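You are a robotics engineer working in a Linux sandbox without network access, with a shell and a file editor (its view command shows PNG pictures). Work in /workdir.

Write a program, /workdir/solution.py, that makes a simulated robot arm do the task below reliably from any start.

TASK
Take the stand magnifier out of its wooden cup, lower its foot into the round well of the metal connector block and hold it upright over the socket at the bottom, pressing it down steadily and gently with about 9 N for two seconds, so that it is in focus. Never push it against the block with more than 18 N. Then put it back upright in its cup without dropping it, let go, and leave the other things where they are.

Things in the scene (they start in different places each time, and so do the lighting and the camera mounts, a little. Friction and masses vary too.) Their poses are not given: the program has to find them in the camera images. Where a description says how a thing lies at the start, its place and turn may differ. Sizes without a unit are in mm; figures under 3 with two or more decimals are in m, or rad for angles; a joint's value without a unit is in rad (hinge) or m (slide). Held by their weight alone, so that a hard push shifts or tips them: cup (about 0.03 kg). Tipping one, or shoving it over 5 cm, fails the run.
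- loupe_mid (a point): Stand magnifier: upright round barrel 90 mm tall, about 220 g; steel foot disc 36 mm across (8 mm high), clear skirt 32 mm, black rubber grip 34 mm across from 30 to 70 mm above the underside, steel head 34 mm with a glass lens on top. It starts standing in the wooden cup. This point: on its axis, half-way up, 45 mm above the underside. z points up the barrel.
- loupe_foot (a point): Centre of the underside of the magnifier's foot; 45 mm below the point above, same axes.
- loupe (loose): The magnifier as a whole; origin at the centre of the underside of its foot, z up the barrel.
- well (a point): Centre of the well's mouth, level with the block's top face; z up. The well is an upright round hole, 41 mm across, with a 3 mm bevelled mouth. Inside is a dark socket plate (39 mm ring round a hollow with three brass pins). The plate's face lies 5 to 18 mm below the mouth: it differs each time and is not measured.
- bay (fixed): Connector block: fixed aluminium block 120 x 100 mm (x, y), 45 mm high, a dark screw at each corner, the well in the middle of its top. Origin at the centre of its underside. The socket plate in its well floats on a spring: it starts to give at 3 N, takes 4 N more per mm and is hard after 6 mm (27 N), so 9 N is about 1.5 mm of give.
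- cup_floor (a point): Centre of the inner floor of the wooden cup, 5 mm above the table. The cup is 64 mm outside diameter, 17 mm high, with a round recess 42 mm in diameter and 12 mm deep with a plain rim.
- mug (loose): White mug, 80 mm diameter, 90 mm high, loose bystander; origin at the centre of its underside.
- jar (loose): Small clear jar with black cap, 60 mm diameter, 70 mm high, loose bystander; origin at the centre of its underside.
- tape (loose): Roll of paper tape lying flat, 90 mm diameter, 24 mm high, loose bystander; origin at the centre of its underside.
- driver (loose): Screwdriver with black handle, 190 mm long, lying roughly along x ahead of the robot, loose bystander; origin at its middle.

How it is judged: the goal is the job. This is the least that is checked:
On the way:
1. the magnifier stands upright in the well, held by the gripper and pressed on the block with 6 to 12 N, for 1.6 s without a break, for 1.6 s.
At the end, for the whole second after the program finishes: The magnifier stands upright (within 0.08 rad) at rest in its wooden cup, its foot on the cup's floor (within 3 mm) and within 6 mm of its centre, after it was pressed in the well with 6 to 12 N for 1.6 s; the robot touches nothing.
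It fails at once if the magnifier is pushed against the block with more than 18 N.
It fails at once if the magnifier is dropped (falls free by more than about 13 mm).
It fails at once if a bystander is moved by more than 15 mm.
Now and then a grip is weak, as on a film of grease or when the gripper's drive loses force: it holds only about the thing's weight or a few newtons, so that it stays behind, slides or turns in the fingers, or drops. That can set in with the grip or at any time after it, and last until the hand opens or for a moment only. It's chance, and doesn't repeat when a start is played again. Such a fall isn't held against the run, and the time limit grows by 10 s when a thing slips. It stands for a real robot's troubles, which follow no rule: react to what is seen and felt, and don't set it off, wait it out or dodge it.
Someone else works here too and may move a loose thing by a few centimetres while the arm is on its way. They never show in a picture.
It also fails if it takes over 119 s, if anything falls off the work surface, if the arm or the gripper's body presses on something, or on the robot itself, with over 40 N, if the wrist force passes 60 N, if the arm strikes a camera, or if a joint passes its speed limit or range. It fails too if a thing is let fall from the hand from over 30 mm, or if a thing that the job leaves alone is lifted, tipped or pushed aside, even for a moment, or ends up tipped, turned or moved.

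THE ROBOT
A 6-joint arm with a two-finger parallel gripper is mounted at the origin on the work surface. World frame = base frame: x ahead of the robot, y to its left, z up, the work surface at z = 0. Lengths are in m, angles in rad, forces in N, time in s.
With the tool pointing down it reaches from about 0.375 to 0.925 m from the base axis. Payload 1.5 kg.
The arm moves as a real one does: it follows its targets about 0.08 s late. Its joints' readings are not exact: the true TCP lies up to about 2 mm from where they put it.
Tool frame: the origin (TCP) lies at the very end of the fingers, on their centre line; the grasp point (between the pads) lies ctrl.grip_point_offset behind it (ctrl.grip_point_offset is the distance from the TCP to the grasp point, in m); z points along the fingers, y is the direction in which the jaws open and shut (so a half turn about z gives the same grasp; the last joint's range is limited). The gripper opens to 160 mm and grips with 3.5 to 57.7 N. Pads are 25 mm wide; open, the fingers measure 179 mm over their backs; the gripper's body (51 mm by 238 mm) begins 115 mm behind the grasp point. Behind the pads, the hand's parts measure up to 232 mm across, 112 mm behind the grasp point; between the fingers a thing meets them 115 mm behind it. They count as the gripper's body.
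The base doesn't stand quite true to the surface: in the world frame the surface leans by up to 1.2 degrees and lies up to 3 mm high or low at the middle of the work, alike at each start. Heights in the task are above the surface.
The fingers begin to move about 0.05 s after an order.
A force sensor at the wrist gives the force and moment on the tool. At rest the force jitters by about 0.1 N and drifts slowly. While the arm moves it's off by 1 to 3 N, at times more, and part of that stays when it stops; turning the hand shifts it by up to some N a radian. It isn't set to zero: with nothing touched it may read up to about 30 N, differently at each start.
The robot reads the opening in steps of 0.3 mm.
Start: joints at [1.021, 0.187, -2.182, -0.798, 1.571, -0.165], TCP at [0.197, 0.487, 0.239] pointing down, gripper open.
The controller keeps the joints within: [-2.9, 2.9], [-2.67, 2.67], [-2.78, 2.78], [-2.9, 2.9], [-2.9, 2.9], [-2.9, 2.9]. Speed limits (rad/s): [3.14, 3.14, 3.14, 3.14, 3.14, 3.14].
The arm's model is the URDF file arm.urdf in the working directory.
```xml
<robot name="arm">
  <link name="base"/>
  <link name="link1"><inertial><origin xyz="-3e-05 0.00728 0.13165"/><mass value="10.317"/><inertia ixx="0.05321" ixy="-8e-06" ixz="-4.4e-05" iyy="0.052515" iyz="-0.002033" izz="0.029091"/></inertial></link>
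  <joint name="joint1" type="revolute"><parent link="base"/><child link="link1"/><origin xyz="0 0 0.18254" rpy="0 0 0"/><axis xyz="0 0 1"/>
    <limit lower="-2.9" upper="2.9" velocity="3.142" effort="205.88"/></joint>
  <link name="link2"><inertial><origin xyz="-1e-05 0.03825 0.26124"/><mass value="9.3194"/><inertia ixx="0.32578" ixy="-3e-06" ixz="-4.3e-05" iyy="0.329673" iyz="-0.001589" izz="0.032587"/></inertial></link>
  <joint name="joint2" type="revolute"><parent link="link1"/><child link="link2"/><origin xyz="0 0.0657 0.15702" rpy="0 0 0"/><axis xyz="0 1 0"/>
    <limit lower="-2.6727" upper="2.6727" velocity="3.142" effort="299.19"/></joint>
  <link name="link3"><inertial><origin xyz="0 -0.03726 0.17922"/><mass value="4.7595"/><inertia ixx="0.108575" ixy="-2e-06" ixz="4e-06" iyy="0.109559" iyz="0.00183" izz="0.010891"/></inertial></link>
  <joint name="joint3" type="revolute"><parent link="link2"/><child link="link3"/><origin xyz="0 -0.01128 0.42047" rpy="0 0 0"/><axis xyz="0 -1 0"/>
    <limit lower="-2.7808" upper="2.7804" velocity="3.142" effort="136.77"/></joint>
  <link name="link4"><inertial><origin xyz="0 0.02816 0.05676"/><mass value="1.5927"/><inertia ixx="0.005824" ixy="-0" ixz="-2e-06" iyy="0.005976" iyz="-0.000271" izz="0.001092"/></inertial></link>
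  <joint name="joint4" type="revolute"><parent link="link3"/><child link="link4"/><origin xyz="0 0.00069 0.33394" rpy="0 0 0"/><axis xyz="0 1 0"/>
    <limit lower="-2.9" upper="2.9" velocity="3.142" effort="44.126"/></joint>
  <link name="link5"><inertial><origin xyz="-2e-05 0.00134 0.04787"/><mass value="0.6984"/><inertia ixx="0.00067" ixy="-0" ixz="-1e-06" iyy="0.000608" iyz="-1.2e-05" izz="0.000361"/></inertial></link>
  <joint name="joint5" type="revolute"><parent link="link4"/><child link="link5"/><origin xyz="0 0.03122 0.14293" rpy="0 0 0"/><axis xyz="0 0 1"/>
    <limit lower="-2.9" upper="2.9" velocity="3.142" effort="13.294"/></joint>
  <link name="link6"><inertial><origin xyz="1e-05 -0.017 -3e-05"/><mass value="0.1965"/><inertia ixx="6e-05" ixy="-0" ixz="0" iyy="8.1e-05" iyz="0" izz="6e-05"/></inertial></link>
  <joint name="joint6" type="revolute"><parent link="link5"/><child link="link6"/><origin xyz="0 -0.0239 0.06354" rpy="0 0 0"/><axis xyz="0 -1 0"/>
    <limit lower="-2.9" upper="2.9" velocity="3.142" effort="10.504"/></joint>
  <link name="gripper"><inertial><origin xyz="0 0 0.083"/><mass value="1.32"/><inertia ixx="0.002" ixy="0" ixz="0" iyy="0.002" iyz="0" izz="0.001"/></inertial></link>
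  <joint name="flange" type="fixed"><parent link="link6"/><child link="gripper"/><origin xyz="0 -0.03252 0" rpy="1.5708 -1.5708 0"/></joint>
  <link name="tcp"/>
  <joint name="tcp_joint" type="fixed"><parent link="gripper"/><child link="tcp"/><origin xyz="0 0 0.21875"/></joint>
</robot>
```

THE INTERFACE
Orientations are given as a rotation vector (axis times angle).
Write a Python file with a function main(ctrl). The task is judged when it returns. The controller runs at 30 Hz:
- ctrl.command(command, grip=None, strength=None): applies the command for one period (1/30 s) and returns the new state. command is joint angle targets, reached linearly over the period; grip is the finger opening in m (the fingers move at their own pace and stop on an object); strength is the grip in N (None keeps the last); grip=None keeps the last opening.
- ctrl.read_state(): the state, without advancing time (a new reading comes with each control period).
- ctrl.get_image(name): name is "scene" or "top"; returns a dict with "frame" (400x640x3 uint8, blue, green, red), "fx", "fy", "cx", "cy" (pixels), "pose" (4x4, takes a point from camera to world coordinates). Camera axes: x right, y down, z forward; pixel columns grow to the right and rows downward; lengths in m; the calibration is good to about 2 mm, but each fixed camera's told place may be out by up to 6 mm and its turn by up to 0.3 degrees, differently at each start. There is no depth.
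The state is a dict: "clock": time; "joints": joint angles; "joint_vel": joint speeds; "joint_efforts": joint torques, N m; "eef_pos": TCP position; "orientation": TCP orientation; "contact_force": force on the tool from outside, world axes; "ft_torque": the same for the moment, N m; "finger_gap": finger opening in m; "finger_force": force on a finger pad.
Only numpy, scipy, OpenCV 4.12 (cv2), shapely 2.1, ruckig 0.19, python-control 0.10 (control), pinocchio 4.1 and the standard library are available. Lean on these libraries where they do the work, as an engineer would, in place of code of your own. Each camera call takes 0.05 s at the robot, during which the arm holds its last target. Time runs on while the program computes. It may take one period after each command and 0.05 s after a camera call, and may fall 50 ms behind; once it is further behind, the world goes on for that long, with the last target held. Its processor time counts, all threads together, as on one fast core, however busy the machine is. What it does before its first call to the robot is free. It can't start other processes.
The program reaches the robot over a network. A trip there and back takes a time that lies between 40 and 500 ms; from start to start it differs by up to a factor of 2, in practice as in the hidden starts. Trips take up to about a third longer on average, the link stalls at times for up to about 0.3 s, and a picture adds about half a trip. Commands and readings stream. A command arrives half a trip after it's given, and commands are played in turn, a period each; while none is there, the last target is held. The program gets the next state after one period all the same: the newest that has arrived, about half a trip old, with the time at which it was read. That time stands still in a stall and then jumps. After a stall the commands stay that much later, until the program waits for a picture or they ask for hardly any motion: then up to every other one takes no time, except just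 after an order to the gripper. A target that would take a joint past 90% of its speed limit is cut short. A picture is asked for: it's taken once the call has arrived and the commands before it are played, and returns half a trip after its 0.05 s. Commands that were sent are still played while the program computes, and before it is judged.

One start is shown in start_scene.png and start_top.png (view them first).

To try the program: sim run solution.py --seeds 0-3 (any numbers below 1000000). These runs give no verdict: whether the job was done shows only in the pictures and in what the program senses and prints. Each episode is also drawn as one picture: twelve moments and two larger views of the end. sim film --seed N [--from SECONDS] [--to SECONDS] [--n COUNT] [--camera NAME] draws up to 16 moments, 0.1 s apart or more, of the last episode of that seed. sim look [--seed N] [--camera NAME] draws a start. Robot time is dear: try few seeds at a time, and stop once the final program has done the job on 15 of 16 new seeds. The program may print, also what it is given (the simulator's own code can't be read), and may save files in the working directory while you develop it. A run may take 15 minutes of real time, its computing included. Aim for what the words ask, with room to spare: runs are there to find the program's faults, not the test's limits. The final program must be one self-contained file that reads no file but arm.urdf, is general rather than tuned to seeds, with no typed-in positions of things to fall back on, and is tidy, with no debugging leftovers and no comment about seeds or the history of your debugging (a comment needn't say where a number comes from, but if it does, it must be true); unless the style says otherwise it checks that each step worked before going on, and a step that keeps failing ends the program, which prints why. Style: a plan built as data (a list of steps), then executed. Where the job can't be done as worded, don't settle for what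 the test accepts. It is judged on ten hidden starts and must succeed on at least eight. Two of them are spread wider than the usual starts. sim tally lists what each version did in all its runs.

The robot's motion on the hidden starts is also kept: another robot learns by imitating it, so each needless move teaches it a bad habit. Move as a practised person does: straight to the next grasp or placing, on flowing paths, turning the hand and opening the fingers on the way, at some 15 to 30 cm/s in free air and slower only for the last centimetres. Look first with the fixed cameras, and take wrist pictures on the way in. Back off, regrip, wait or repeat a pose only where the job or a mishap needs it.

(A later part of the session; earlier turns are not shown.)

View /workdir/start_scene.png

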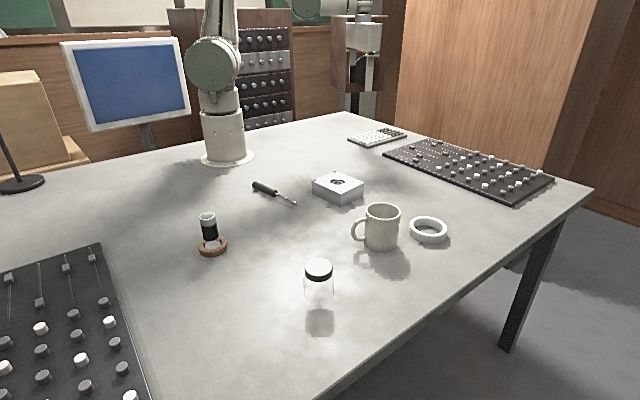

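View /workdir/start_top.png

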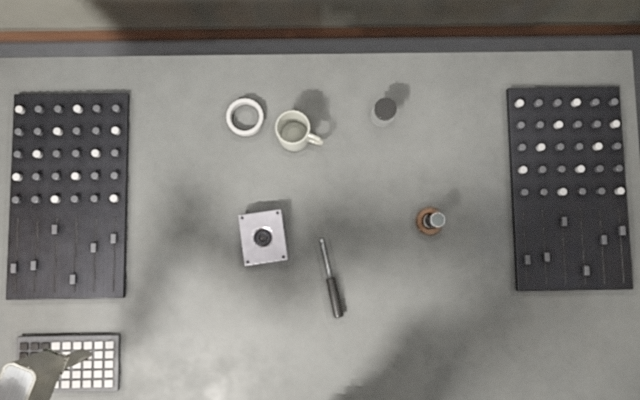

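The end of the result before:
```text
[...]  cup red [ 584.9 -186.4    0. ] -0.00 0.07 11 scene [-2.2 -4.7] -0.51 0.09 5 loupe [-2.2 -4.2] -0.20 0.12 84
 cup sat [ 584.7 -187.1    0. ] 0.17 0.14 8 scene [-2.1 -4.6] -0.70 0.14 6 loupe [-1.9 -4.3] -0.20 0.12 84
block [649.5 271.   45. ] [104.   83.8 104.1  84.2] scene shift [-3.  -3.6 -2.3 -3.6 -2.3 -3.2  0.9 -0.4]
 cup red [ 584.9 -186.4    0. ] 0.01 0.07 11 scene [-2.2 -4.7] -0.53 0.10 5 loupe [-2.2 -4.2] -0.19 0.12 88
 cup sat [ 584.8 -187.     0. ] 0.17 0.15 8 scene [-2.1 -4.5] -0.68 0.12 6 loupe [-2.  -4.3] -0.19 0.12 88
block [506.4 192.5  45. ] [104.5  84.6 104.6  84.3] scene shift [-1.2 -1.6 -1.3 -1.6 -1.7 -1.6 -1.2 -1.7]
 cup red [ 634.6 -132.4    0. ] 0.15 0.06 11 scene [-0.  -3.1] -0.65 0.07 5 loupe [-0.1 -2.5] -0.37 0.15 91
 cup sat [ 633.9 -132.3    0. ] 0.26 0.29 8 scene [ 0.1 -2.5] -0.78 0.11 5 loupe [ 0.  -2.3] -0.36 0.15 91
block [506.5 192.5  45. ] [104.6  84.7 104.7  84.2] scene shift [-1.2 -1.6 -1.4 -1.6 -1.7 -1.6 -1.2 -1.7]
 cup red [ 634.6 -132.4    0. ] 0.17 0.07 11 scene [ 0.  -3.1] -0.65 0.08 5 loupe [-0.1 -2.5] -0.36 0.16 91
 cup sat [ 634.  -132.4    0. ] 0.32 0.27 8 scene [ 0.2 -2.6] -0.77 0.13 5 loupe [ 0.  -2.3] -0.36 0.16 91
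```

```bash
cd /workdir; cat > dev/probe2.py <<'E'
import numpy as np, pickle, time, pinocchio as pin, cv2
from scipy.spatial.transform import Rotation as Rot
M=pin.buildModelFromUrdf('arm.urdf');D=M.createData();F=M.getFrameId('tcp')
def fk(q):
    pin.framesForwardKinematics(M,D,q);return D.oMf[F].translation.copy(),D.oMf[F].rotation.copy()
def ik(q,p,R):
    q=q.copy()
    for i in range(6):
        p0,R0=fk(q);e=np.r_[p-p0,pin.log3(R@R0.T)]
        if np.abs(e).max()<1e-6:break
        q+=np.linalg.solve(pin.computeFrameJacobian(M,D,q,F,pin.LOCAL_WORLD_ALIGNED),e)
    return q
def Rd(a): return np.array([[np.cos(a),np.sin(a),0],[np.sin(a),-np.cos(a),0],[0,0,-1]])
def main(ctrl):
    log=[];ims=[]
    s=ctrl.read_state();q=np.array(s['joints']);p,R=fk(q);a=np.arctan2(R[1,0],R[0,0]);cur=np.r_[p,a]
    def go(t,v,grip=None,st=None,hold=0,stop=None):
        nonlocal q,cur
        t=np.array(t);n=max(1,int(np.linalg.norm((t-cur)[:3])/v*30));P=cur+np.arange(1,n+1)[:,None]/n*(t-cur)
        w=np.hanning(17);w/=w.sum();P=np.vstack([np.tile(cur,(16,1)),P,np.tile(t,(16+hold,1))])
        P=np.stack([np.convolve(P[:,i],w,'valid') for i in range(4)],1)
        for x in P:
            q=ik(q,x[:3],Rd(x[3]));s=ctrl.command(q,grip,st);log.append((q.copy(),x,s));cur=x
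            if stop and stop(s):break
    def pic():
        for n in('scene','top'): ims.append((n,ctrl.get_image(n),ctrl.read_state(),len(log)))
    A=np.radians(-33)
    go([.402,.1908,.125,A],.25,.08,hold=20);pic()
    go([.402,.1908,.055,A],.1,hold=5)
    go(cur,.1,0.0,25,hold=30)
    go([.402,.1908,.14,A],.12,hold=20)
    go([.5328,-.1547,.14,A],.25)
    go([.5328,-.1547,.105,A],.1,hold=20);pic()
    go([.5328,-.1547+.045,.105,A],.1,hold=20)
    f0=log[-1][2]['contact_force'][2]
    go([.5328,-.1547+.045,.08,A],.0015,stop=lambda s:s['contact_force'][2]-f0>5)
    go(cur,.1,hold=20)
    go([.5328,-.1547+.045,.105,A],.05)
    go([.5328,-.1547,.105,A],.1,hold=20)
    f0=log[-1][2]['contact_force'][2]
    go([.5328,-.1547,.065,A],.003,stop=lambda s:s['contact_force'][2]-f0>6)
    go(cur,.1,hold=40);pic()
    pickle.dump((log,ims),open('data/m1.pkl','wb'))
E
sim run dev/probe2.py --seeds 3
```

```text
seed 3: ran (37.32 s, 0.06 s of it while the program computed)
  peaks (forces smoothed over 0.04 s; joint_speed as a share of its limit): {'wrist_N': 11.5, 'joint_speed': 0.22}
seed 3 drawn, picture: /workdir/pics/film_5_3.png
1 run
```

```bash
cd /workdir; cat > dev/an1.py <<'E'
import pickle,numpy as np,cv2,sys
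sys.path.insert(0,'dev')
from probe2 import *
np.set_printoptions(precision=2,suppress=True,linewidth=220)
log,ims=pickle.load(open('data/m1.pkl','rb'))
for i,(q,x,s) in enumerate(log):
    if i%8==0: print(i,'%.2f'%s['clock'],x[:3]*1000,(s['eef_pos']-x[:3])*1000,(s['joints']-q)*1000,s['contact_force'],'%.1f %.1f'%(s['finger_gap']*1000,s['finger_force']),s['ft_torque']*10)
print(fk(s['joints'])[0]-s['eef_pos'])
o=[cv2.resize(i[1]['frame'][50:290,160:480] if i[0]=='scene' else i[1]['frame'][130:370,160:480],None,fx=2,fy=2,interpolation=cv2.INTER_CUBIC) for i in ims]
cv2.imwrite('pics/z.png',np.vstack([np.hstack(o[0::2]),np.hstack(o[1::2])]))
E
python dev/an1.py
```

View /workdir/pics/z.png

```text
0 0.00 [195.84 484.76 234.47] [ 0. -0. -0.] [-0.08  1.4  11.96 21.92  0.15 -0.07] [ 4.35 -0.04  0.35] 159.9 0.0 [-0.04 -0.57 -0.25]
8 0.08 [203.81 473.38 230.23] [-7.97 11.39  4.25] [ 24.96   7.32  38.66  42.65   0.15 -43.22] [ 4.31 -0.13  0.4 ] 159.9 0.0 [-0.02 -0.51 -0.33]
16 0.35 [237.07 425.97 212.57] [-40.99  59.14  21.21] [ 135.95   22.71  133.16  114.9     0.12 -216.42] [4.67 0.46 1.22] 151.7 0.0 [ 0.57 -0.95 -0.3 ]
24 0.62 [273.72 373.71 193.11] [-70.38 100.76  37.13] [ 246.29    8.06  196.71  188.36    0.79 -349.98] [3.18 1.37 1.81] 97.9 0.0 [ 0.87  0.34 -0.18]
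32 0.88 [310.37 321.45 173.65] [-75.03 106.42  39.28] [ 281.63  -40.99  168.16  210.61    0.13 -356.41] [4.65 0.72 0.15] 80.1 0.0 [-0.11 -0.44 -0.31]
40 1.15 [347.02 269.19 154.19] [-74.28 106.76  40.47] [ 294.23  -96.88  119.53  215.09    0.12 -343.26] [ 4.13 -0.08  0.02] 80.1 0.0 [-0.23 -0.49 -0.1 ]
48 1.42 [383.26 217.51 134.95] [-73.47 106.37  40.43] [ 294.69 -142.74   63.71  204.51    0.14 -339.24] [ 4.89 -0.55  0.39] 80.1 0.0 [-0.23 -0.49  0.03]
56 1.68 [401.59 191.38 125.22] [-55.81  81.96  31.35] [ 222.29 -129.18   15.64  142.46    0.15 -264.69] [ 4.95 -0.81  0.72] 80.1 0.0 [-0.11 -0.42  0.13]
64 1.95 [402.  190.8 125. ] [-18.33  28.87  11.41] [ 75.7  -48.42  -0.84  45.57  -0.21 -95.04] [ 5.07 -2.36  0.14] 80.1 0.0 [-0.51 -0.71  0.03]
72 2.22 [402.  190.8 125. ] [ 0.27  0.01 -0.08] [ 0.26 -0.05  1.73  2.77 -0.61 -4.17] [ 4.68 -1.34 -0.06] 80.1 0.0 [-0.67 -0.91  0.24]
80 2.48 [402.  190.8 125. ] [0.87 0.17 0.41] [-0.04 -0.11  1.6   0.37 -0.1   0.03] [ 4.37 -0.78  0.13] 80.1 0.0 [-0.11 -0.47  0.36]
88 4.18 [402.   190.8  121.07] [0.   0.07 4.01] [  0.22 -16.45   2.91  19.18  -0.08   0.03] [ 4.14 -0.74  0.04] 80.1 0.0 [-0.11 -0.43  0.14]
96 4.43 [402.   190.8   98.33] [-0.    0.07 26.74] [   0.22 -112.75   16.08  128.65   -0.09    0.04] [ 4.16 -0.86  0.13] 80.1 0.0 [-0.13 -0.45  0.18]
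104 4.71 [402.   190.8   71.76] [ 1.15  0.41 51.23] [   0.32 -215.58   20.96  231.97   -0.1     0.03] [ 4.4  -0.6   0.88] 80.1 0.0 [-0.18 -0.47  0.23]
112 4.97 [402.   190.8   55.71] [ 0.38  0.16 43.59] [   0.2  -188.5     8.13  196.02   -0.1     0.03] [ 3.92 -0.62  0.12] 80.1 0.0 [-0.17 -0.53  0.23]
120 5.24 [402.  190.8  55. ] [ 0.48  0.19 17.13] [  0.19 -74.75   1.62  76.61  -0.08   0.03] [ 4.46 -1.29  0.67] 80.1 0.0 [-0.11 -0.36  0.18]
128 5.50 [402.  190.8  55. ] [-0.31 -0.04 -0.4 ] [ 0.13 -1.17  1.51  5.63 -0.07  0.03] [ 4.2  -0.92 -0.46] 80.1 0.0 [-0.28 -0.39  0.22]
136 5.77 [402.  190.8  55. ] [0.35 0.22 0.22] [ 0.26 -0.19  0.47 -0.27  0.05  0.03] [ 4.36 -0.64  0.44] 80.1 0.0 [-0.05 -0.46  0.23]
144 6.04 [402.  190.8  55. ] [0.2  0.15 0.27] [ 0.23 -0.48  0.09 -0.21  0.01  0.03] [ 4.38 -0.83  0.22] 39.6 0.0 [-0.12 -0.51  0.2 ]
152 6.30 [402.  190.8  55. ] [0.26 0.39 0.36] [ 0.24 -0.57  0.16 -0.38  0.77  0.04] [ 4.53 -0.45  0.71] 33.4 25.0 [ 0.69 -0.68  0.12]
160 6.58 [402.  190.8  55. ] [0.22 0.41 0.36] [ 0.25 -0.58  0.08 -0.46  0.84  0.04] [ 4.81 -0.21  0.53] 33.4 25.0 [ 1.1  -1.37  0.21]
168 6.82 [402.  190.8  55. ] [0.21 0.41 0.36] [ 0.25 -0.58  0.05 -0.48  0.86  0.04] [ 4.85 -0.25  0.63] 33.4 25.0 [ 1.12 -1.51  0.17]
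176 7.11 [402.  190.8  58. ] [ 0.2   0.39 -2.64] [  0.25  12.41   0.33 -13.18   0.81   0.03] [ 4.81 -0.24  0.66] 33.4 25.0 [ 1.04 -1.47  0.21]
184 7.32 [402.   190.8   83.33] [  0.19   0.39 -27.97] [   0.25  122.56   -1.77 -125.41    0.81    0.04] [ 4.8  -0.22  0.61] 33.4 25.0 [ 1.02 -1.53  0.22]
192 7.64 [402.  190.8 115.7] [ -1.68  -0.25 -59.4 ] [   0.2   252.22  -17.74 -265.24    0.32    0.04] [ 3.3  -1.24 -3.28] 33.4 25.0 [-0.64  0.84  0.24]
200 7.92 [402.   190.8  138.28] [ -2.01  -0.54 -62.15] [  -0.09  258.61  -36.07 -289.97    0.02    0.04] [ 3.94 -0.87 -2.18] 33.4 25.0 [-0.1  -0.5   0.05]
208 8.18 [402.  190.8 140. ] [ -2.22  -0.55 -30.64] [  -0.01  122.96  -27.38 -147.54    0.07    0.04] [ 4.08 -1.26 -2.42] 33.4 25.0 [-0.05 -0.5   0.17]
216 8.44 [402.  190.8 140. ] [-1.68 -0.35 -3.38] [  0.13  12.29  -9.03 -22.41   0.06   0.03] [ 4.31 -0.76 -1.32] 33.4 25.0 [-0.07 -0.51  0.22]
224 8.71 [402.  190.8 140. ] [-1.19 -0.24 -0.28] [ 0.02 -1.04 -2.2   0.39  0.18  0.03] [ 4.28 -0.5  -2.41] 33.4 25.0 [ 0.22 -0.46  0.19]
232 8.97 [403.26 187.47 140.  ] [-1.81  3.21 -0.49] [8.11 0.84 0.23 0.91 0.06 8.13] [ 4.28 -0.71 -2.47] 33.4 25.0 [-0.08 -0.48  0.21]
240 9.24 [419.85 143.65 140.  ] [-18.15  47.08  -0.36] [114.03   1.95   3.45   2.6    0.04 114.07] [ 4.12 -0.71 -2.4 ] 33.4 25.0 [-0.09 -0.49  0.14]
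248 9.48 [443.62  80.87 140.  ] [-40.95 107.86  -0.35] [254.79  -6.42 -17.44  -9.91   0.74 252.99] [ 3.62  0.14 -2.  ] 33.4 25.0 [1.16 0.08 0.27]
256 9.75 [467.4   18.05 140.  ] [-49.03 130.02  -0.38] [291.32 -27.02 -69.26 -41.39   0.16 289.65] [ 4.81 -0.01 -2.  ] 33.4 25.0 [ 0.39 -0.46  0.23]
264 10.03 [491.18 -44.77 140.  ] [-47.58 125.2    0.15] [ 253.78  -51.2  -124.61  -74.24   -0.42  254.96] [ 3.85 -0.06 -2.73] 33.4 25.0 [-0.2  -0.42  0.22]
272 10.30 [ 514.95 -107.55  140.  ] [-47.87 125.1   -0.07] [ 222.78  -72.74 -173.61 -101.16   -0.4   224.18] [ 3.78 -1.27 -1.75] 33.4 25.0 [-0.15 -0.48  0.28]
280 10.57 [ 531.54 -151.37  140.  ] [-41.06 106.14  -0.42] [ 166.39  -76.22 -179.76 -103.03   -0.41  167.88] [ 4.12 -0.37 -2.34] 33.4 25.0 [-0.17 -0.44  0.15]
288 10.85 [ 532.8  -154.7   139.98] [-18.61  46.27  -0.71] [ 66.09 -36.68 -88.26 -50.73  -0.25  67.6 ] [ 4.2   1.36 -2.18] 33.4 25.0 [1.8  0.01 0.19]
296 11.12 [ 532.8  -154.7   131.52] [-2.12  1.55  7.48] [  1.8  -23.24  -1.79  22.28  -1.73   5.66] [ 4.89 -2.25 -2.56] 33.4 25.0 [-2.13 -1.11  0.18]
304 11.38 [ 532.8  -154.7   109.13] [-1.16  0.15 29.73] [ -0.69 -82.83  14.69 100.1    0.09  -0.05] [ 4.09 -0.73 -2.43] 33.4 25.0 [-0.24 -0.31  0.26]
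312 11.63 [ 532.8 -154.7  105. ] [ 1.71 -0.69 28.51] [  0.1  -74.78  14.66  84.35   0.17  -0.06] [ 4.59 -1.26 -0.85] 33.4 25.0 [-0.42 -0.9   0.21]
320 11.91 [ 532.8 -154.7  105. ] [-1.15  0.57  1.71] [-0.04 -7.51  1.13 13.45  0.18 -0.06] [ 4.49 -0.83 -3.18] 33.4 25.0 [-0.15 -0.32  0.14]
328 12.18 [ 532.8 -154.7  105. ] [ 0.21 -0.04 -0.14] [ 0.02  0.65  0.45 -0.35  0.15 -0.06] [ 4.29 -0.77 -2.25] 33.4 25.0 [-0.18 -0.5   0.27]
336 13.90 [ 532.8  -154.39  105.  ] [ 0.05 -0.3   0.06] [-0.47  0.02  0.27  0.08  0.02 -0.57] [ 4.17 -0.71 -2.27] 33.4 25.0 [-0.18 -0.46  0.18]
344 14.16 [ 532.8  -140.54  105.  ] [  0.05 -14.15   0.06] [-23.55   3.84  11.68   7.69   0.02 -23.65] [ 4.2  -0.67 -2.25] 33.4 25.0 [-0.15 -0.54  0.06]
352 14.42 [ 532.8  -115.73  105.  ] [ -0.02 -38.9    0.03] [-65.74   9.71  29.4   19.62  -0.18 -65.33] [ 4.22 -1.07 -2.13] 33.4 25.0 [-0.57 -0.48  0.17]
360 14.67 [ 532.8 -109.7  105. ] [ -0.3  -32.69  -0.15] [-55.94   7.56  22.99  16.19  -0.34 -54.91] [ 4.43 -1.52 -2.32] 33.4 25.0 [-0.68 -0.44  0.27]
368 14.96 [ 532.8 -109.7  105. ] [-0.05 -4.69 -0.05] [ -8.58   0.84   3.27   3.05   0.78 -11.04] [ 4.25  0.83 -2.44] 33.4 25.0 [ 1.48 -0.69  0.22]
376 15.22 [ 532.8 -109.7  105. ] [0.06 0.02 0.04] [ 0.12 -0.02  0.14  0.1  -0.09 -0.02] [ 4.16 -1.16 -2.21] 33.4 25.0 [-0.4  -0.36  0.19]
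384 15.49 [ 532.8 -109.7  105. ] [0.11 0.07 0.07] [ 0.18 -0.05  0.14 -0.01  0.03  0.07] [ 4.28 -1.03 -2.3 ] 33.4 25.0 [-0.2  -0.53  0.21]
392 15.76 [ 532.8  -109.7   104.84] [0.11 0.08 0.23] [ 0.2  -0.52  0.18  0.5   0.05  0.05] [ 4.45 -0.97 -2.21] 33.4 25.0 [-0.11 -0.51  0.16]
400 16.02 [ 532.8  -109.7   104.45] [-0.    0.11  0.56] [ 0.18 -1.65  0.14  1.81  0.03  0.06] [ 4.33 -1.05 -2.24] 33.4 25.0 [-0.23 -0.51  0.21]
408 16.27 [ 532.8  -109.7   104.05] [0.14 0.05 1.07] [ 0.18 -2.82  0.32  2.61  0.02  0.06] [ 4.35 -0.97 -2.12] 33.4 25.0 [-0.25 -0.52  0.2 ]
416 16.56 [ 532.8  -109.7   103.65] [0.11 0.07 1.07] [ 0.18 -2.86  0.24  2.61  0.04  0.05] [ 4.2  -0.93 -2.28] 33.4 25.0 [-0.12 -0.51  0.25]
424 16.82 [ 532.8  -109.7   103.25] [0.04 0.09 0.83] [ 0.18 -2.37  0.29  2.58  0.02  0.06] [ 4.18 -0.92 -2.39] 33.4 25.0 [-0.14 -0.53  0.23]
432 17.09 [ 532.8  -109.7   102.85] [-0.04  0.04  0.75] [ 0.04 -2.27  0.22  2.61  0.01  0.06] [ 4.14 -0.69 -2.18] 33.4 25.0 [-0.1  -0.4   0.24]
440 17.36 [ 532.8  -109.7   102.44] [-0.   -0.03  0.79] [-0.06 -2.29  0.28  2.57  0.03  0.05] [ 4.24 -0.77 -2.15] 33.4 25.0 [-0.15 -0.43  0.18]
448 17.62 [ 532.8  -109.7   102.04] [-0.   -0.03  0.78] [-0.07 -2.28  0.29  2.57  0.01  0.06] [ 4.2  -0.69 -2.13] 33.4 25.0 [-0.2  -0.49  0.18]
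456 17.88 [ 532.8  -109.7   101.64] [ 0.01 -0.03  0.81] [-0.06 -2.33  0.3   2.61  0.04  0.05] [ 4.31 -0.68 -2.22] 33.4 25.0 [-0.17 -0.39  0.21]
464 18.15 [ 532.8  -109.7   101.24] [-0.01 -0.05  0.8 ] [-0.06 -2.32  0.28  2.61 -0.05  0.06] [ 4.37 -0.85 -2.01] 33.4 25.0 [-0.18 -0.54  0.25]
472 18.43 [ 532.8  -109.7   100.84] [-0.01 -0.05  0.79] [-0.06 -2.29  0.28  2.56 -0.04  0.06] [ 4.39 -0.88 -2.07] 33.4 25.0 [-0.12 -0.48  0.27]
480 18.69 [ 532.8  -109.7   100.44] [-0.01 -0.05  0.79] [-0.06 -2.3   0.27  2.56 -0.05 -0.01] [ 4.39 -0.76 -2.2 ] 33.4 25.0 [-0.09 -0.43  0.18]
488 18.96 [ 532.8  -109.7   100.04] [-0.01 -0.05  0.79] [-0.06 -2.29  0.27  2.56 -0.05 -0.01] [ 4.44 -0.73 -2.11] 33.4 25.0 [-0.14 -0.56  0.26]
496 19.23 [ 532.8  -109.7    99.64] [-0.01 -0.05  0.78] [-0.06 -2.26  0.27  2.52 -0.04 -0.01] [ 4.21 -0.82 -2.17] 33.4 25.0 [-0.18 -0.47  0.22]
504 19.49 [ 532.8  -109.7    99.24] [-0.01 -0.05  0.79] [-0.07 -2.3   0.27  2.57 -0.04 -0.01] [ 4.31 -0.92 -2.04] 33.4 25.0 [-0.19 -0.46  0.25]
512 19.76 [ 532.8  -109.7    98.84] [-0.   -0.05  0.8 ] [-0.06 -2.34  0.27  2.6  -0.05 -0.01] [ 4.41 -0.88 -2.09] 33.4 25.0 [-0.14 -0.44  0.26]
520 20.02 [ 532.8  -109.7    98.44] [-0.   -0.04  0.82] [-0.05 -2.38  0.27  2.63 -0.05 -0.02] [ 4.38 -0.66 -2.  ] 33.4 25.0 [-0.21 -0.52  0.21]
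528 20.27 [ 532.8  -109.7    98.04] [-0.01 -0.04  0.84] [-0.06 -2.45  0.27  2.72 -0.04 -0.01] [ 4.18 -0.85 -2.08] 33.4 25.0 [-0.15 -0.48  0.22]
536 20.55 [ 532.8  -109.7    97.64] [-0.01 -0.05  0.81] [-0.06 -2.37  0.27  2.63 -0.04 -0.02] [ 4.23 -0.76 -2.07] 33.4 25.0 [-0.13 -0.47  0.25]
544 20.83 [ 532.8  -109.7    97.23] [-0.01 -0.05  0.79] [-0.06 -2.31  0.25  2.55 -0.05 -0.01] [ 4.2  -0.78 -2.17] 33.4 25.0 [-0.22 -0.64  0.21]
552 21.10 [ 532.8  -109.7    96.83] [-0.01 -0.05  0.78] [-0.06 -2.29  0.25  2.55 -0.04 -0.01] [ 4.21 -0.73 -2.05] 33.4 25.0 [-0.19 -0.4   0.28]
560 21.36 [ 532.8  -109.7    96.43] [-0.01 -0.05  0.8 ] [-0.07 -2.34  0.25  2.58 -0.05 -0.01] [ 4.23 -0.69 -2.06] 33.4 25.0 [-0.15 -0.35  0.27]
568 21.63 [ 532.8  -109.7    96.03] [-0.01 -0.05  0.79] [-0.07 -2.31  0.24  2.54 -0.05 -0.02] [ 4.18 -0.78 -2.1 ] 33.4 25.0 [-0.15 -0.52  0.18]
576 21.87 [ 532.8  -109.7    95.63] [-0.   -0.04  0.84] [-0.06 -2.45  0.26  2.7  -0.04 -0.01] [ 4.31 -0.86 -2.06] 33.4 25.0 [-0.15 -0.44  0.18]
584 22.17 [ 532.8  -109.7    95.23] [-0.   -0.05  0.79] [-0.06 -2.31  0.24  2.53 -0.05 -0.02] [ 4.32 -0.86 -2.16] 33.4 25.0 [-0.13 -0.56  0.14]
592 22.43 [ 532.8  -109.7    94.83] [-0.01 -0.05  0.8 ] [-0.06 -2.35  0.23  2.58 -0.04 -0.01] [ 4.26 -0.73 -2.03] 33.4 25.0 [-0.15 -0.47  0.19]
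600 22.70 [ 532.8  -109.7    94.43] [-0.   -0.05  0.79] [-0.06 -2.31  0.24  2.53 -0.04 -0.01] [ 4.23 -0.74 -1.98] 33.4 25.0 [-0.13 -0.5   0.23]
608 22.96 [ 532.8  -109.7    94.03] [ 0.   -0.02  0.8 ] [-0.06 -2.35  0.23  2.58  0.04 -0.02] [ 4.37 -0.72 -1.94] 33.4 25.0 [-0.17 -0.49  0.28]
616 23.23 [ 532.8  -109.7    93.63] [ 0.   -0.03  0.8 ] [-0.06 -2.35  0.23  2.58  0.03 -0.01] [ 4.51 -0.66 -2.  ] 33.4 25.0 [-0.09 -0.45  0.21]
624 23.48 [ 532.8  -109.7    93.23] [-0.01 -0.02  0.78] [-0.06 -2.34  0.21  2.59  0.03 -0.01] [ 4.45 -0.66 -2.16] 33.4 25.0 [-0.15 -0.49  0.22]
632 23.75 [ 532.8  -109.7    92.83] [ 0.35 -0.18  1.15] [-0.04 -2.64  0.48  1.99 -0.08  0.03] [ 3.94 -0.43  0.16] 33.4 25.0 [0.17 0.95 0.19]
640 24.02 [ 532.8  -109.7    92.47] [ 0.72 -0.31  1.46] [-0.01 -2.77  0.68  1.11 -0.12  0.07] [3.29 0.08 4.15] 33.4 25.0 [0.69 2.85 0.07]
648 24.30 [ 532.8  -109.7    92.47] [ 1.11 -0.46  1.43] [ 0.01 -1.82  0.84 -0.94 -0.15  0.1 ] [2.58 0.3  7.3 ] 33.4 25.0 [1.12 4.39 0.15]
656 24.57 [ 532.8  -109.7    92.47] [ 1.43 -0.59  1.42] [ 0.02 -1.1   0.96 -2.58 -0.19  0.09] [2.49 0.36 8.49] 33.4 25.0 [1.25 4.93 0.09]
664 24.82 [ 532.8  -109.7    92.47] [ 1.43 -0.58  1.41] [ 0.02 -1.09  0.96 -2.58 -0.19  0.1 ] [2.5  0.31 8.49] 33.4 25.0 [1.29 4.8  0.06]
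672 25.07 [ 532.8  -109.7    92.47] [ 1.43 -0.59  1.41] [ 0.01 -1.1   0.95 -2.59 -0.19  0.1 ] [2.56 0.29 8.37] 33.4 25.0 [1.31 4.98 0.01]
680 25.33 [ 532.8  -109.7    92.64] [ 1.43 -0.59  1.26] [ 0.02 -0.63  0.91 -3.1  -0.19  0.1 ] [2.52 0.3  8.49] 33.4 25.0 [ 1.32  4.76 -0.1 ]
688 25.62 [ 532.8  -109.7    99.41] [ 1.43 -0.59 -5.52] [  0.02  19.28  -1.06 -24.98  -0.18   0.1 ] [2.45 0.33 8.51] 33.4 25.0 [1.24 4.87 0.05]
696 25.89 [ 532.8  -109.7   104.95] [  1.43  -0.58 -11.06] [  0.02  35.42  -2.99 -43.04  -0.19   0.1 ] [2.46 0.4  8.44] 33.4 25.0 [1.2  4.87 0.02]
704 26.14 [ 532.8  -110.44  105.  ] [-2.24  1.62 -9.11] [  1.25  21.9   -4.76 -19.93   0.17   1.28] [ 4.06 -0.25 -3.22] 33.4 25.0 [0.02 0.13 0.2 ]
712 26.41 [ 532.8 -127.1  105. ] [-0.1  17.49  0.14] [ 30.01  -4.2  -12.34  -8.57   0.19  30.  ] [ 4.48 -0.72 -1.93] 33.4 25.0 [-0.03 -0.59  0.22]
720 26.68 [ 532.8  -150.62  105.  ] [ 0.02 40.85  0.11] [ 69.27 -10.23 -29.78 -19.46   0.5   67.73] [ 4.36 -0.01 -2.44] 33.4 25.0 [ 0.57 -0.51  0.21]
728 26.95 [ 532.8 -154.7  105. ] [ 0.03 28.91  0.03] [ 48.61  -7.68 -22.51 -14.7    0.06  47.41] [ 4.4  -0.36 -2.63] 33.4 25.0 [ 0.01 -0.51  0.14]
736 27.23 [ 532.8 -154.7  105. ] [-0.1   3.1  -0.01] [ 5.33 -0.86 -3.09 -2.47 -0.55  7.27] [ 4.32 -1.27 -2.42] 33.4 25.0 [-0.98 -0.37  0.13]
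744 27.49 [ 532.8 -154.7  105. ] [-0.19 -0.13 -0.12] [-0.3   0.1  -0.16  0.08 -0.13 -0.05] [ 4.16 -0.65 -2.43] 33.4 25.0 [-0.13 -0.46  0.27]
752 27.77 [ 532.8  -154.7   104.99] [-0.16 -0.12 -0.09] [-0.28  0.06 -0.14  0.08 -0.07 -0.06] [ 4.21 -0.72 -2.48] 33.4 25.0 [ 0.01 -0.42  0.19]
760 28.02 [ 532.8  -154.7   104.59] [-0.18 -0.16  0.3 ] [-0.33 -1.06  0.    1.36 -0.14 -0.06] [ 4.1  -0.92 -2.42] 33.4 25.0 [-0.14 -0.42  0.19]
768 28.29 [ 532.8 -154.7  103.8] [-0.07 -0.21  1.16] [-0.33 -3.29  0.5   3.86 -0.14 -0.06] [ 4.24 -0.93 -2.25] 33.4 25.0 [-0.23 -0.5   0.15]
776 28.57 [ 532.8  -154.7   102.99] [-0.17  0.04  1.57] [ 0.01 -4.82  0.75  6.38 -0.14 -0.06] [ 4.27 -0.75 -2.51] 33.4 25.0 [-0.18 -0.41  0.29]
784 28.82 [ 532.8  -154.7   102.19] [ 0.15 -0.07  1.7 ] [ 0.03 -4.59  1.06  5.59 -0.03 -0.06] [ 4.25 -0.56 -2.35] 33.4 25.0 [-0.16 -0.45  0.24]
792 29.10 [ 532.8  -154.7   101.39] [ 0.4  -0.19  1.83] [ 0.02 -4.5   1.36  5.16 -0.03 -0.06] [ 4.36 -0.69 -2.22] 33.4 25.0 [-0.19 -0.45  0.22]
800 29.35 [ 532.8  -154.7   100.59] [ 0.1  -0.05  1.7 ] [ 0.01 -4.64  0.76  5.25 -0.03 -0.06] [ 4.29 -0.78 -2.19] 33.4 25.0 [-0.15 -0.47  0.15]
808 29.62 [ 532.8  -154.7    99.79] [0.04 0.01 1.64] [ 0.02 -4.58  0.6   5.13  0.05 -0.06] [ 4.41 -0.71 -2.26] 33.4 25.0 [-0.22 -0.43  0.23]
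816 29.89 [ 532.8  -154.7    98.98] [0.02 0.01 1.63] [ 0.02 -4.58  0.55  5.11  0.05 -0.06] [ 4.47 -0.81 -2.01] 33.4 25.0 [-0.25 -0.51  0.25]
824 30.16 [ 532.8  -154.7    98.18] [0.02 0.02 1.63] [ 0.02 -4.59  0.52  5.1   0.05 -0.06] [ 4.3  -0.83 -1.91] 33.4 25.0 [-0.09 -0.49  0.2 ]
832 30.41 [ 532.8  -154.7    97.38] [0.02 0.02 1.68] [ 0.02 -4.73  0.53  5.25  0.04 -0.06] [ 4.32 -0.87 -2.16] 33.4 25.0 [-0.12 -0.54  0.29]
840 30.69 [ 532.8  -154.7    96.58] [0.02 0.02 1.63] [ 0.02 -4.6   0.5   5.09  0.04  0.01] [ 4.35 -0.73 -2.05] 33.4 25.0 [-0.16 -0.42  0.16]
848 30.96 [ 532.8  -154.7    95.78] [0.01 0.02 1.62] [ 0.02 -4.6   0.48  5.08  0.04  0.01] [ 4.32 -0.65 -1.94] 33.4 25.0 [-0.13 -0.56  0.21]
856 31.23 [ 532.8  -154.7    94.97] [0.01 0.02 1.62] [ 0.02 -4.61  0.47  5.08  0.04  0.01] [ 4.33 -0.73 -2.07] 33.4 25.0 [-0.11 -0.6   0.29]
864 31.48 [ 532.8  -154.7    94.17] [0.02 0.01 1.65] [ 0.02 -4.68  0.47  5.14  0.04  0.02] [ 4.35 -0.67 -2.16] 33.4 25.0 [-0.21 -0.47  0.22]
872 31.76 [ 532.8  -154.7    93.37] [0.02 0.02 1.62] [ 0.02 -4.61  0.46  5.06  0.05  0.01] [ 4.3  -0.9  -2.14] 33.4 25.0 [-0.11 -0.43  0.19]
880 32.03 [ 532.8  -154.7    92.57] [0.02 0.02 1.6 ] [ 0.02 -4.55  0.44  4.98  0.04  0.01] [ 4.39 -0.86 -2.  ] 33.4 25.0 [-0.15 -0.49  0.17]
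888 32.29 [ 532.8  -154.7    91.77] [ 0.58 -0.27  2.22] [ 0.04 -5.1   0.84  4.06 -0.09  0.07] [ 3.59 -0.27  1.42] 33.4 25.0 [0.45 1.7  0.13]
896 32.54 [ 532.8  -154.7    91.37] [ 1.23 -0.54  2.54] [ 0.12 -4.65  1.19  1.84 -0.12  0.15] [2.45 0.26 7.15] 33.4 25.0 [ 1.63  4.41 -0.04]
904 32.83 [ 532.8  -154.7    91.37] [ 2.01 -0.91  2.48] [ 0.13 -2.81  1.5  -2.3  -0.16  0.13] [ 2.26  0.52 10.37] 33.4 25.0 [1.94 5.32 0.1 ]
912 33.08 [ 532.8  -154.7    91.37] [ 2.41 -1.11  2.46] [ 0.14 -1.86  1.66 -4.45 -0.19  0.12] [ 2.44  0.64 11.66] 33.4 25.0 [1.84 5.4  0.12]
920 33.37 [ 532.8  -154.7    91.37] [ 2.42 -1.11  2.46] [ 0.13 -1.86  1.67 -4.46 -0.19  0.12] [ 2.46  0.71 11.63] 33.4 25.0 [1.88 5.32 0.06]
928 33.62 [ 532.8  -154.7    91.37] [ 2.42 -1.11  2.46] [ 0.13 -1.86  1.67 -4.46 -0.19  0.12] [ 2.41  0.6  11.56] 33.4 25.0 [1.92 5.28 0.04]
936 33.89 [ 532.8  -154.7    91.37] [ 2.41 -1.11  2.46] [ 0.14 -1.87  1.66 -4.45 -0.19  0.12] [ 2.32  0.66 11.51] 33.4 25.0 [ 1.86  5.42 -0.03]
944 34.15 [ 532.8  -154.7    91.37] [ 2.41 -1.1   2.46] [ 0.14 -1.86  1.66 -4.45 -0.18  0.12] [ 2.36  0.66 11.57] 33.4 25.0 [1.87 5.42 0.09]
[0. 0. 0.]
```

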